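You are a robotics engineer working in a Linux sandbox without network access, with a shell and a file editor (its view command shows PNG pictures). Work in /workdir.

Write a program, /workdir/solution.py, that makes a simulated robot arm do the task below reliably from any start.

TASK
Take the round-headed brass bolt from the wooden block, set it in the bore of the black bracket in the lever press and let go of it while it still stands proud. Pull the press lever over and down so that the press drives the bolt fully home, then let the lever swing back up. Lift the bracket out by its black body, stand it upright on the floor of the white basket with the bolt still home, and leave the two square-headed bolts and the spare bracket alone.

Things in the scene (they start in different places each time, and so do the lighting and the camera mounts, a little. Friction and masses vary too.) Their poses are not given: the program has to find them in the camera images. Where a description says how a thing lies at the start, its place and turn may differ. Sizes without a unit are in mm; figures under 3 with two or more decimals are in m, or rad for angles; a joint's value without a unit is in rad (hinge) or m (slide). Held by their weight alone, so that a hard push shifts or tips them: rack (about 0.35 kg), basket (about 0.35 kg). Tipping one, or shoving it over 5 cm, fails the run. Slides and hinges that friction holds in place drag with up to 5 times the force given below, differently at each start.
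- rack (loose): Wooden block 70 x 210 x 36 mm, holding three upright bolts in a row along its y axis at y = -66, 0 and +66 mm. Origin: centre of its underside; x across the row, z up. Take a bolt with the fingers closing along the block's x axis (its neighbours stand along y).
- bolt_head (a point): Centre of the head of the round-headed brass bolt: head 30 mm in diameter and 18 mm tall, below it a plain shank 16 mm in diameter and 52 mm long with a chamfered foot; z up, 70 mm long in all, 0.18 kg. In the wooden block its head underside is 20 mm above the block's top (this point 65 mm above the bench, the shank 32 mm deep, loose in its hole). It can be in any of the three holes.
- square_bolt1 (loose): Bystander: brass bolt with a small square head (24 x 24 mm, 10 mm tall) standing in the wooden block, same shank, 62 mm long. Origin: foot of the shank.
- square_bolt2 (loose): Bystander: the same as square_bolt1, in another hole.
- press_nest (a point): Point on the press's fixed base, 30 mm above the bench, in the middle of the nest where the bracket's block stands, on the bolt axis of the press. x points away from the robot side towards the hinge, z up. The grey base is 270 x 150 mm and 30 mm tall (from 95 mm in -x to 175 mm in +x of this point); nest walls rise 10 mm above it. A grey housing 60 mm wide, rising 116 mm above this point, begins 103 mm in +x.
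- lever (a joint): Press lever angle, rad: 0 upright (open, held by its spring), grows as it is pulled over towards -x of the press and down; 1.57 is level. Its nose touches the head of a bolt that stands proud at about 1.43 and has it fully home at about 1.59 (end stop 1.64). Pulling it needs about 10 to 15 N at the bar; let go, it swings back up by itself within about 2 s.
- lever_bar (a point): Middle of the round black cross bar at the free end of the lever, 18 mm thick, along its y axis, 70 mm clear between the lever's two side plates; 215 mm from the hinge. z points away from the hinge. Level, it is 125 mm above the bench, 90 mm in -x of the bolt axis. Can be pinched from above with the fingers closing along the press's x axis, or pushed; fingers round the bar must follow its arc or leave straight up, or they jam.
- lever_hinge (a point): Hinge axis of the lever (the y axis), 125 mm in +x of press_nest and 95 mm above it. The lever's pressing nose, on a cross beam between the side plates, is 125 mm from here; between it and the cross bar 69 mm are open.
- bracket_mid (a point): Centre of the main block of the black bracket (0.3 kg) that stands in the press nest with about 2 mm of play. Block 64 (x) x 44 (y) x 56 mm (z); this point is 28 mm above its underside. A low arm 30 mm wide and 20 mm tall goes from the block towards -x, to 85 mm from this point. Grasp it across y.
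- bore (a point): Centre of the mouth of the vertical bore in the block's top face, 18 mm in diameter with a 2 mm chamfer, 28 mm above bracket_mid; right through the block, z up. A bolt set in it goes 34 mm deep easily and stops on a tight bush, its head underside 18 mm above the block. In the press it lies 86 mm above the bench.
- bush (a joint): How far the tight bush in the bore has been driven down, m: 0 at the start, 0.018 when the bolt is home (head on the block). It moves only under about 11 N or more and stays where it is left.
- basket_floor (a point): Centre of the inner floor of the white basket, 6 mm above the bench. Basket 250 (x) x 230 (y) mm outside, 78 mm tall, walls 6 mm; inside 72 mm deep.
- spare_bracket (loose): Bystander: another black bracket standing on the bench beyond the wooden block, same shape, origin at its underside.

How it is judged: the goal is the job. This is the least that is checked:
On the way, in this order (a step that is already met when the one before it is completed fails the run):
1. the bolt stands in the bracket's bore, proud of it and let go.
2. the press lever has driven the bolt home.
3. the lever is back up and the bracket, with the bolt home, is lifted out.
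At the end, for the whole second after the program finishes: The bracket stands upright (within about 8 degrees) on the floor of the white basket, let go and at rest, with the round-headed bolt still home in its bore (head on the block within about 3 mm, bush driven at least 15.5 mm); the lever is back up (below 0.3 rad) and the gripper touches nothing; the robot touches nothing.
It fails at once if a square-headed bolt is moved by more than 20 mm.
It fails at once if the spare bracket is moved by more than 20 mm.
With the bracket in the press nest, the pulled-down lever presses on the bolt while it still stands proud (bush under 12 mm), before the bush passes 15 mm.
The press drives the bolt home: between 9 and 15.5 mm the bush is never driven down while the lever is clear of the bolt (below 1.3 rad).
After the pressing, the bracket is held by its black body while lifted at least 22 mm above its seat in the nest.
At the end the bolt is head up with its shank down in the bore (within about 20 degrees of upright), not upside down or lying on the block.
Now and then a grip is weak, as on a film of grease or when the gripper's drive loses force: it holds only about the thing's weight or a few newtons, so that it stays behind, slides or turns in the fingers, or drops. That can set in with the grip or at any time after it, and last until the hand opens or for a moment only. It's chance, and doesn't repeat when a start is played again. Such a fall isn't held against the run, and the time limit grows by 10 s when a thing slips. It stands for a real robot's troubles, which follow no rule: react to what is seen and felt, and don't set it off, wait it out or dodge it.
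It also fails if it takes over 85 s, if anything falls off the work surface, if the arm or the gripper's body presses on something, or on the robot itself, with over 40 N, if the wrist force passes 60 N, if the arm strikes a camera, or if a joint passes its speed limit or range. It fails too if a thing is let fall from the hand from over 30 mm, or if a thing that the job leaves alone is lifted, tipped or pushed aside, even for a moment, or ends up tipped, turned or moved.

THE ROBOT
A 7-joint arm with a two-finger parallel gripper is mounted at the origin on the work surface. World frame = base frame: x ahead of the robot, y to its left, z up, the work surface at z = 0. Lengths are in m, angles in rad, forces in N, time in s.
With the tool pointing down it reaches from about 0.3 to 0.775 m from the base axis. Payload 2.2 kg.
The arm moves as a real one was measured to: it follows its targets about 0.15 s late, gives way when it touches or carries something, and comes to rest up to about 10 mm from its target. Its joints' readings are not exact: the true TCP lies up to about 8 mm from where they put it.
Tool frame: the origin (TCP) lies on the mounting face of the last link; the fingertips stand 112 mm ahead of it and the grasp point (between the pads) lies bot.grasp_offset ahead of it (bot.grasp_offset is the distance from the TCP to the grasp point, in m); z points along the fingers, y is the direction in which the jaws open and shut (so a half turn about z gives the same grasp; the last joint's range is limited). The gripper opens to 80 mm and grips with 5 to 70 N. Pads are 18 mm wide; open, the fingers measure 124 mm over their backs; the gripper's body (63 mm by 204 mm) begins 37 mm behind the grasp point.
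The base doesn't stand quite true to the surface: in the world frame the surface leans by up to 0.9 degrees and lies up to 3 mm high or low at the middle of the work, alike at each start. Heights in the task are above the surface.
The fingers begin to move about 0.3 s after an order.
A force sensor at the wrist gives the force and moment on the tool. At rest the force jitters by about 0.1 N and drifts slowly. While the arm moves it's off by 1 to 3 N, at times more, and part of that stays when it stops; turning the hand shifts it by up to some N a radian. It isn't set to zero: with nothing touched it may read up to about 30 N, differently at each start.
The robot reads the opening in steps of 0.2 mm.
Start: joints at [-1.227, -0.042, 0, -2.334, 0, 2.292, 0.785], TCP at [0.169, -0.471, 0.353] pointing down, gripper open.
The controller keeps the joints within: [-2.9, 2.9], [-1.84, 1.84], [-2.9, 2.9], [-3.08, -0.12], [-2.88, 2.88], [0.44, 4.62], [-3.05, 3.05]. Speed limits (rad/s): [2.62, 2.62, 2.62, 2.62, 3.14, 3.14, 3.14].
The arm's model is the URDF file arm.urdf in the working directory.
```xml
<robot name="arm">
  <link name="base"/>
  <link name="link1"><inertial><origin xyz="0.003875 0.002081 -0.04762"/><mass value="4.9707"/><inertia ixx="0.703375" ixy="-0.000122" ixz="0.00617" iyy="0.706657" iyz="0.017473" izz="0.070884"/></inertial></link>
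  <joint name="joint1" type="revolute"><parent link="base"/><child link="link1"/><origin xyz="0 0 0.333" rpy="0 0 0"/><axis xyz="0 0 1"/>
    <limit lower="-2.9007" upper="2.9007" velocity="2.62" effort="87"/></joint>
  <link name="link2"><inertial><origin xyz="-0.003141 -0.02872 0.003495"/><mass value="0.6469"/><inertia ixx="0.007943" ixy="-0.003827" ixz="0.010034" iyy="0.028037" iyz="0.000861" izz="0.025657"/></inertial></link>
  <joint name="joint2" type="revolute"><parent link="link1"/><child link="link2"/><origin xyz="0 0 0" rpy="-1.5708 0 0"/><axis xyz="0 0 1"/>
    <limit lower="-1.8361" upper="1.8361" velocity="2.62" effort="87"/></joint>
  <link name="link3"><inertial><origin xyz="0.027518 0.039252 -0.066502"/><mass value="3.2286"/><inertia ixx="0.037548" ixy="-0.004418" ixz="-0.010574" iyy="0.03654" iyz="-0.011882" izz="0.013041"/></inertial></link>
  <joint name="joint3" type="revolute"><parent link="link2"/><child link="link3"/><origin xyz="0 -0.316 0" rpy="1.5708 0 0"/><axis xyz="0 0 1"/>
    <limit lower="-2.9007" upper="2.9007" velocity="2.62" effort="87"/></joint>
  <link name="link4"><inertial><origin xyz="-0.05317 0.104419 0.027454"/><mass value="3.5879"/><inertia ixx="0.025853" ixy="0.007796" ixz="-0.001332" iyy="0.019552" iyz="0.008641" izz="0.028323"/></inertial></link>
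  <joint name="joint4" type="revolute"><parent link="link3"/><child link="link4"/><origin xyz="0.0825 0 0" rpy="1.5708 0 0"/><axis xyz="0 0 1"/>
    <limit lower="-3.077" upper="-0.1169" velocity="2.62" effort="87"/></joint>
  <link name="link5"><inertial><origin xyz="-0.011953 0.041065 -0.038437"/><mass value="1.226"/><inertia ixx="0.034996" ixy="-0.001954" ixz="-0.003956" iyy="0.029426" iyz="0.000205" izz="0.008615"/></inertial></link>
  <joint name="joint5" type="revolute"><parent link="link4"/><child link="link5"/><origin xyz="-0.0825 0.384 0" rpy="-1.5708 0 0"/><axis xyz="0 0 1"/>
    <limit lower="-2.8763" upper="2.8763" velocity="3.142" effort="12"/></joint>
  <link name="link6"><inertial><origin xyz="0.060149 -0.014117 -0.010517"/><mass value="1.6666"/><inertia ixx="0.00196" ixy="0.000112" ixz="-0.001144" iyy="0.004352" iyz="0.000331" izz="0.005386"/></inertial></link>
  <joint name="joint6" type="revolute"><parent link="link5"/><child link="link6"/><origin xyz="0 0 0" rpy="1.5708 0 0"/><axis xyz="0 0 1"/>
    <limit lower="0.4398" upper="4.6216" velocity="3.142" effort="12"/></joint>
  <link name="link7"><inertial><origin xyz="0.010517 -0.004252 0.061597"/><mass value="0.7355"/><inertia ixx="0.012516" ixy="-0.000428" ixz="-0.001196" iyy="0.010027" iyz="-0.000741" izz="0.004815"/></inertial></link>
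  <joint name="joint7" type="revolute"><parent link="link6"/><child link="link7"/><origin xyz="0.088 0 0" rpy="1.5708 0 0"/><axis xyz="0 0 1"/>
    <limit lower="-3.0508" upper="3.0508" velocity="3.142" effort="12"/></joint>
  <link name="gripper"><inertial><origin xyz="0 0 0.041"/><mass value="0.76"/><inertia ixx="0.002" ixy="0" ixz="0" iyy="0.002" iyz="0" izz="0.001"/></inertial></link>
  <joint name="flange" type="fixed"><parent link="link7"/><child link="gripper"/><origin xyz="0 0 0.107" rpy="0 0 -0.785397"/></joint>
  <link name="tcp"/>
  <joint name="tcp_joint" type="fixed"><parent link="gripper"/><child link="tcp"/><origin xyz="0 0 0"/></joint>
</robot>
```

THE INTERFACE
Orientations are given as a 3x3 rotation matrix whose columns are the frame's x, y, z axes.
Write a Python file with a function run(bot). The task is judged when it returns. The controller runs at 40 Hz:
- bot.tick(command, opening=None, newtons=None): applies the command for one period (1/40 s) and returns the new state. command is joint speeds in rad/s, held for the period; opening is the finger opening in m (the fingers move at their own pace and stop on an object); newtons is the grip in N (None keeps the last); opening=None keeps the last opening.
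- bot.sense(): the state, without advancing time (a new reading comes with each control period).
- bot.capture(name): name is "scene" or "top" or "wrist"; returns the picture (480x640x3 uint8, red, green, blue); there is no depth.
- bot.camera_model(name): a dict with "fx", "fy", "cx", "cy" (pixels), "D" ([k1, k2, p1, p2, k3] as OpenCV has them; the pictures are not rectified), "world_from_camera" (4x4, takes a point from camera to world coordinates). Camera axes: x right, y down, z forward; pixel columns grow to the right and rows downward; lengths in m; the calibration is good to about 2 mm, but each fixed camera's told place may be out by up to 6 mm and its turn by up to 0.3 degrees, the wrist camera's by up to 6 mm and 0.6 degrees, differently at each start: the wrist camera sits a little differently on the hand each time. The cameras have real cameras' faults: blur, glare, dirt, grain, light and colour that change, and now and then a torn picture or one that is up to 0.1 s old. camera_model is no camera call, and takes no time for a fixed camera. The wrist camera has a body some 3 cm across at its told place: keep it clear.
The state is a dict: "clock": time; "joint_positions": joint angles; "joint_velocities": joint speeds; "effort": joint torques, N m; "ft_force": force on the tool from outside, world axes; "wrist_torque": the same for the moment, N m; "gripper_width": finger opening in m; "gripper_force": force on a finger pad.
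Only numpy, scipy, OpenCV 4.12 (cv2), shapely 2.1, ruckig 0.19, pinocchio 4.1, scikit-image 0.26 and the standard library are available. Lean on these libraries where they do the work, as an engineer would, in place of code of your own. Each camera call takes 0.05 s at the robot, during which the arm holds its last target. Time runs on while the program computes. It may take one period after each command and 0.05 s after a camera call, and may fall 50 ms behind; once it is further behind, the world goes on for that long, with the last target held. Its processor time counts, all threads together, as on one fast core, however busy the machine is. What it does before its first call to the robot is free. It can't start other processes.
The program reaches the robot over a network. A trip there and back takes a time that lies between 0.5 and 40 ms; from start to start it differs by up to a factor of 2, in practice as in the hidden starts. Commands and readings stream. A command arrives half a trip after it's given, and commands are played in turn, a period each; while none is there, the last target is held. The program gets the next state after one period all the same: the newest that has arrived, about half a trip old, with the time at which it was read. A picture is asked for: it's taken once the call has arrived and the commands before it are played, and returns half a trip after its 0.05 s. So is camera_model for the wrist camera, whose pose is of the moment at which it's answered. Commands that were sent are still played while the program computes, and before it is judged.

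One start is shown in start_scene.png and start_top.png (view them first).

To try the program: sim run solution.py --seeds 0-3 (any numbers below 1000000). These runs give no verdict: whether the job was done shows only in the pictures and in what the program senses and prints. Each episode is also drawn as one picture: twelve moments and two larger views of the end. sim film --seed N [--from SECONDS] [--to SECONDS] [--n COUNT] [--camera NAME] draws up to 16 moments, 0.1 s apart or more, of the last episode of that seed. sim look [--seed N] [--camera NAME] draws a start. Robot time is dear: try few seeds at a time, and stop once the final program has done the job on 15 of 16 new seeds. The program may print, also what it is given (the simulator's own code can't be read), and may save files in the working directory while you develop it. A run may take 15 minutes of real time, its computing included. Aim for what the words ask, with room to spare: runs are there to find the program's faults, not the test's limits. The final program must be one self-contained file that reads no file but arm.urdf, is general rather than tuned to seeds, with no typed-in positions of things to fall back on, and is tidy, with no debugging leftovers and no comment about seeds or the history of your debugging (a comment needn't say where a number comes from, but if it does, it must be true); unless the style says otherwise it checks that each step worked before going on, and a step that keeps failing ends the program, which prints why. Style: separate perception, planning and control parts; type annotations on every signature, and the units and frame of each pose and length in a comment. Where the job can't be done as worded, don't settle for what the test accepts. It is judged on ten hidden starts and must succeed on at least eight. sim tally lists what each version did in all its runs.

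View /workdir/start_scene.png

View /workdir/start_top.png

```bash
cd /workdir; ls -la; sim --help; sim run --help; sim look --help; sim film --help; nproc; python -V
```

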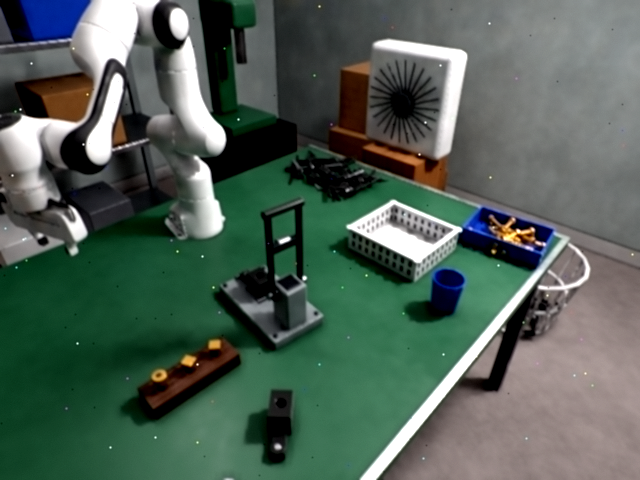

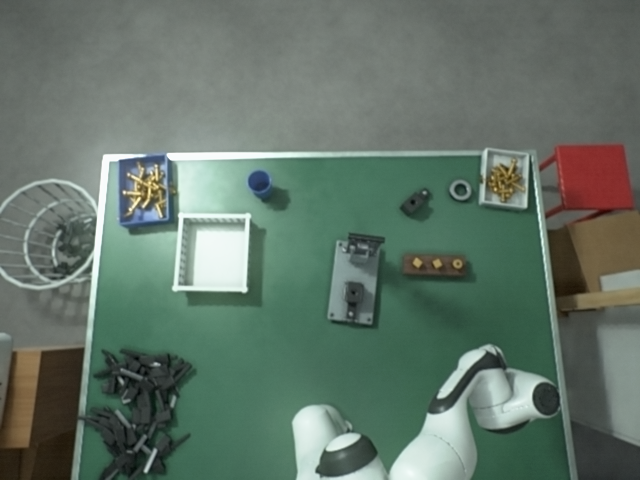

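```text
total 700
drwxr-xr-x  3 agent agent   4096 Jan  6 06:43 .
drwxr-xr-x 23 root  root    4096 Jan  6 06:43 ..
-rw-r--r--  1 agent agent   3563 Jan  1  1970 arm.urdf
drwxr-xr-x  2 agent agent   4096 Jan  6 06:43 pics
-rw-r--r--  1 agent agent 360507 Jan  1  1970 start_scene.png
-rw-r--r--  1 agent agent 332308 Jan  1  1970 start_top.png
usage: sim [-h] {run,look,film,tally} ...

positional arguments:
  {run,look,film,tally}

options:
  -h, --help            show this help message and exit
usage: sim run [-h] [--seeds SEEDS] [--film] program

positional arguments:
  program

options:
  -h, --help     show this help message and exit
  --seeds SEEDS
  --film
usage: sim look [-h] [--seed SEED] [--camera CAMERA]

options:
  -h, --help       show this help message and exit
  --seed SEED
  --camera CAMERA
usage: sim film [-h] [--seed SEED] [--from START] [--to STOP] [--n N]
                [--camera CAMERA]

options:
  -h, --help       show this help message and exit
  --seed SEED
  --from START
  --to STOP
  --n N
  --camera CAMERA
4
Python 3.13.15
```

```bash
cd /workdir; ls pics; for s in 0 1 2 3 4 5 6 7; do sim look --seed $s --camera top; done; sim look --seed 0 --camera wrist; sim look --seed 0; ls pics; sim tally; python -c "import matplotlib; print(matplotlib.__version__)"; pip list 2>/dev/null
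```

```text
picture: /workdir/pics/look_1.png
picture: /workdir/pics/look_2.png
picture: /workdir/pics/look_3.png
picture: /workdir/pics/look_4.png
picture: /workdir/pics/look_5.png
picture: /workdir/pics/look_6.png
picture: /workdir/pics/look_7.png
picture: /workdir/pics/look_8.png
picture: /workdir/pics/look_9.png
picture: /workdir/pics/look_10.png
look_1.png
look_10.png
look_2.png
look_3.png
look_4.png
look_5.png
look_6.png
look_7.png
look_8.png
look_9.png
no runs yet
Traceback (most recent call last):
  File "<string>", line 1, in <module>
    import matplotlib; print(matplotlib.__version__)
    ^^^^^^^^^^^^^^^^^
ModuleNotFoundError: No module named 'matplotlib'
```

```bash
cd /workdir; python -c "
import cv2,numpy as np
ims=[cv2.imread(f'pics/look_{i}.png') for i in range(1,11)]
print([i.shape for i in ims])
cv2.imwrite('m.png',np.vstack([np.hstack(ims[0:3]),np.hstack(ims[3:6]),np.hstack(ims[6:9])]))
"
```

View /workdir/m.png

```text
[(480, 640, 3), (480, 640, 3), (480, 640, 3), (480, 640, 3), (480, 640, 3), (480, 640, 3), (480, 640, 3), (480, 640, 3), (480, 640, 3), (480, 640, 3)]
```

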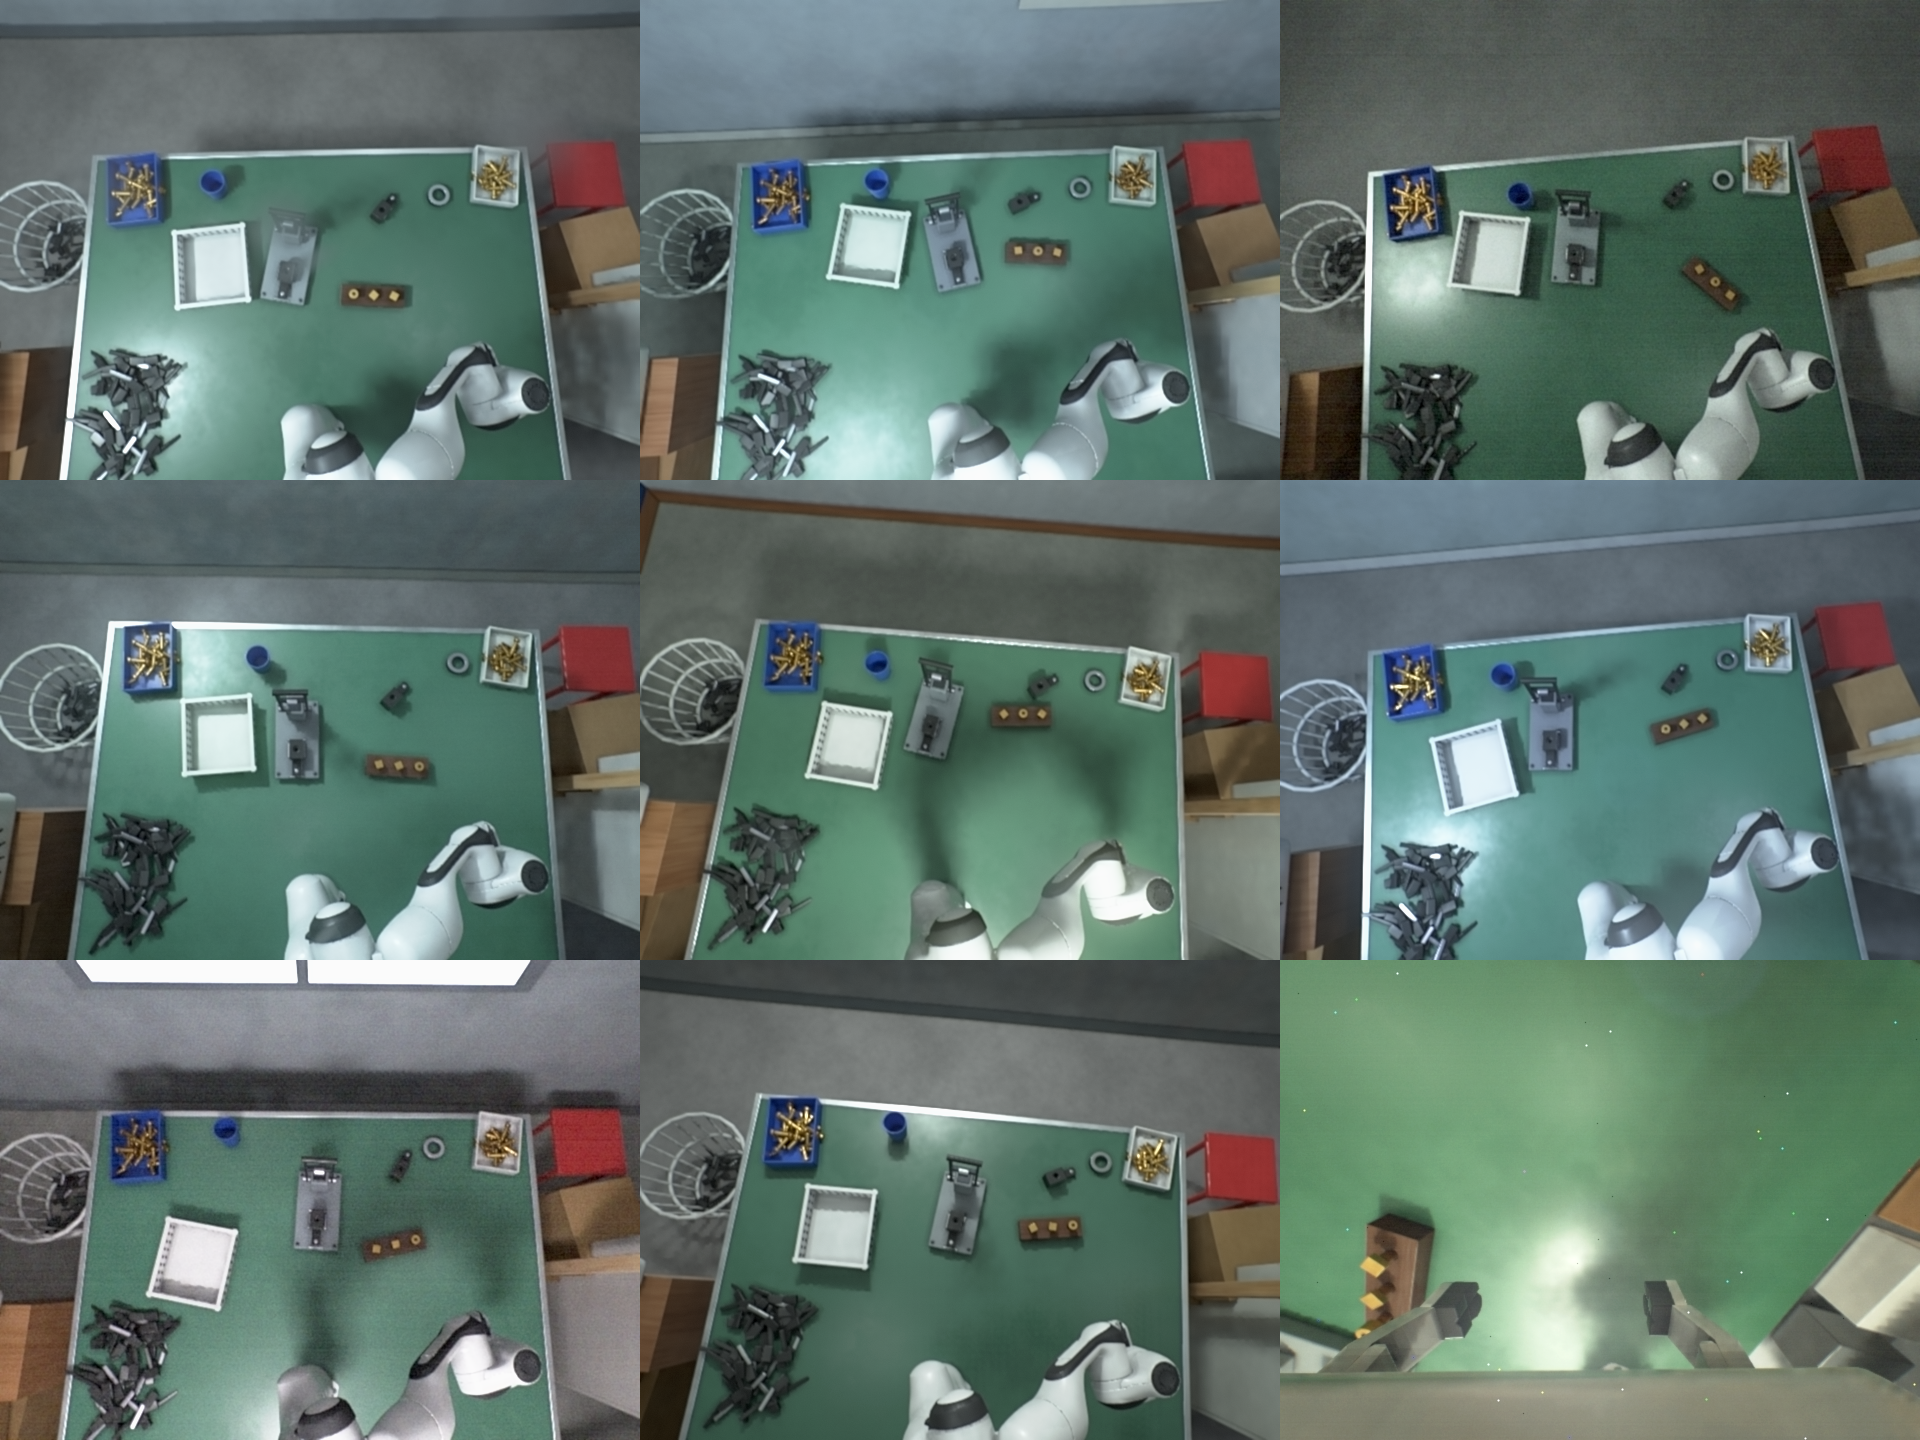

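```bash
cd /workdir; mkdir -p d; cat > probe.py <<'E'
import numpy as np, pickle, time, cv2
np.set_printoptions(precision=4,suppress=True,linewidth=160)
def run(bot):
    print(bot.grasp_offset, [a for a in dir(bot) if not a.startswith('_')])
    s=bot.sense(); print(s)
    out={'s':s}
    for n in ['top','scene','wrist']:
        m=bot.camera_model(n); print(n,m); out[n]=(m,bot.capture(n))
    print(bot.sense()['clock'])
    for i in range(10): s=bot.tick(np.zeros(7)); print(s['clock'],s['joint_positions'],s['ft_force'])
    pickle.dump(out,open(f'd/p0.pkl','wb'))
E
sim run probe.py --seeds 0
```

```text
seed 0: ran (1.7 s)
  peaks (forces smoothed over 0.04 s; joint_speed as a share of its limit): {'wrist_N': 0.06, 'joint_speed': 0.0}
  printed:
    0.1034 ['PlanningError', 'camera_model', 'capture', 'grasp_offset', 'sense', 'tick']
    {'clock': 0.0, 'joint_positions': array([-1.2271, -0.0427,  0.0001, -2.3365, -0.    ,  2.2923,  0.7854]), 'joint_velocities': array([-0.0018, -0.0008, -0.0013, -0.0001,  0.0011,  0.0033,  0.    ]), 'effort': array([  0.2868, -26.9418,   0.2678,  21.0774,   0.4625,   2.3732,   0.0356]), 'ft_force': array([ 2.1596,  4.1009, -6.8657]), 'wrist_torque': array([ 0.1308, -0.0065,  0.036 ]), 'gripper_force': 0.0, 'gripper_width': 0.080444}
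    top {'fx': 426.4266666666666, 'fy': 426.4266666666666, 'cx': 319.5, 'cy': 239.5, 'D': array([-0.05,  0.06,  0.  ,  0.  ,  0.  ]), 'world_from_camera': array([[-0.0236, -0.9798,  0.1984,  0.3228],
           [-0.9997,  0.0225, -0.0079, -0.016 ],
           [ 0.0033, -0.1985, -0.9801,  1.4635],
           [ 0.    ,  0.    ,  0.    ,  1.    ]])}
    scene {'fx': 439.7733333333333, 'fy': 439.7733333333333, 'cx': 319.5, 'cy': 239.5, 'D': array([-0.05,  0.06,  0.  ,  0.  ,  0.  ]), 'world_from_camera': array([[ 0.751 ,  0.381 , -0.5393,  1.1483],
           [ 0.6603, -0.4441,  0.6056, -0.6661],
           [-0.0088, -0.8109, -0.5851,  0.8364],
           [ 0.    ,  0.    ,  0.    ,  1.    ]])}
    wrist {'fx': 231.52289950576605, 'fy': 231.62570016474467, 'cx': 321.13690280065896, 'cy': 240.868039538715, 'D': array([0., 0., 0., 0., 0.]), 'world_from_camera': array([[-0.9412, -0.3145, -0.1236,  0.1752],
           [-0.3379,  0.8755,  0.3454, -0.5528],
           [-0.0005,  0.3669, -0.9303,  0.333 ],
           [ 0.    ,  0.    ,  0.    ,  1.    ]])}
    0.15
    0.175 [-1.2271 -0.0427  0.0001 -2.3365  0.      2.2923  0.7854] [ 2.1909  4.1475 -6.8701]
    0.2 [-1.2271 -0.0427  0.0001 -2.3365 -0.      2.2923  0.7854] [ 1.9836  4.0381 -7.0846]
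    0.225 [-1.2271 -0.0427  0.0001 -2.3364 -0.      2.2923  0.7854] [ 2.3292  4.1141 -6.9896]
    0.25 [-1.2271 -0.0427  0.0001 -2.3364 -0.      2.2923  0.7854] [ 2.0747  3.9256 -6.8266]
    0.275 [-1.2271 -0.0427  0.0001 -2.3364 -0.      2.2923  0.7854] [ 2.1775  4.1213 -6.8207]
    0.3 [-1.2271 -0.0427  0.0001 -2.3365  0.      2.2923  0.7854] [ 2.0825  4.1066 -6.9277]
    0.325 [-1.2271 -0.0427  0.0001 -2.3365 -0.      2.2923  0.7854] [ 2.1427  4.149  -6.8446]
    0.35 [-1.2271 -0.0427  0.0001 -2.3364  0.      2.2923  0.7854] [ 2.2261  4.2767 -6.8409]
    0.375 [-1.2271 -0.0427  0.0001 -2.3365 -0.      2.2923  0.7854] [ 2.1469  4.0553 -6.7759]
    0.4 [-1.2271 -0.0427  0.0001 -2.3364 -0.      2.2923  0.7854] [ 2.2035  4.1614 -6.8231]
seed 0 drawn, picture: /workdir/pics/film_1_0.png
1 run
```

```bash
cd /workdir; cat > t.py <<'E'
import pickle,numpy as np,pinocchio as pin,cv2
np.set_printoptions(precision=4,suppress=True,linewidth=160)
d=pickle.load(open('d/p0.pkl','rb'))
m=pin.buildModelFromUrdf('arm.urdf');da=m.createData()
pin.framesForwardKinematics(m,da,d['s']['joint_positions'])
T=da.oMf[m.getFrameId('tcp')].homogeneous
print(T); print(np.linalg.inv(T)@d['wrist'][0]['world_from_camera'])
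cv2.imwrite('m.png',cv2.resize(d['wrist'][1][...,::-1],None,fx=2,fy=2,interpolation=cv2.INTER_CUBIC))
a=cv2.imread('start_scene.png')[180:380,190:390]
b=d['scene'][1][...,::-1]
cv2.imwrite('m2.png',np.hstack([cv2.resize(a,None,fx=4.8,fy=4.8,interpolation=cv2.INTER_CUBIC),cv2.resize(b,None,fx=2,fy=2)]))
E
python t.py
```

View /workdir/m.png

View /workdir/m2.png

```text
[[ 0.3371 -0.9415 -0.0005  0.1683]
 [-0.9415 -0.3371  0.0014 -0.4701]
 [-0.0015 -0.     -1.      0.3529]
 [ 0.      0.      0.      1.    ]]
[[ 0.0009 -0.9308 -0.3655  0.0802]
 [ 1.      0.001  -0.0001  0.0214]
 [ 0.0005 -0.3655  0.9308  0.0197]
 [ 0.      0.      0.      1.    ]]
```

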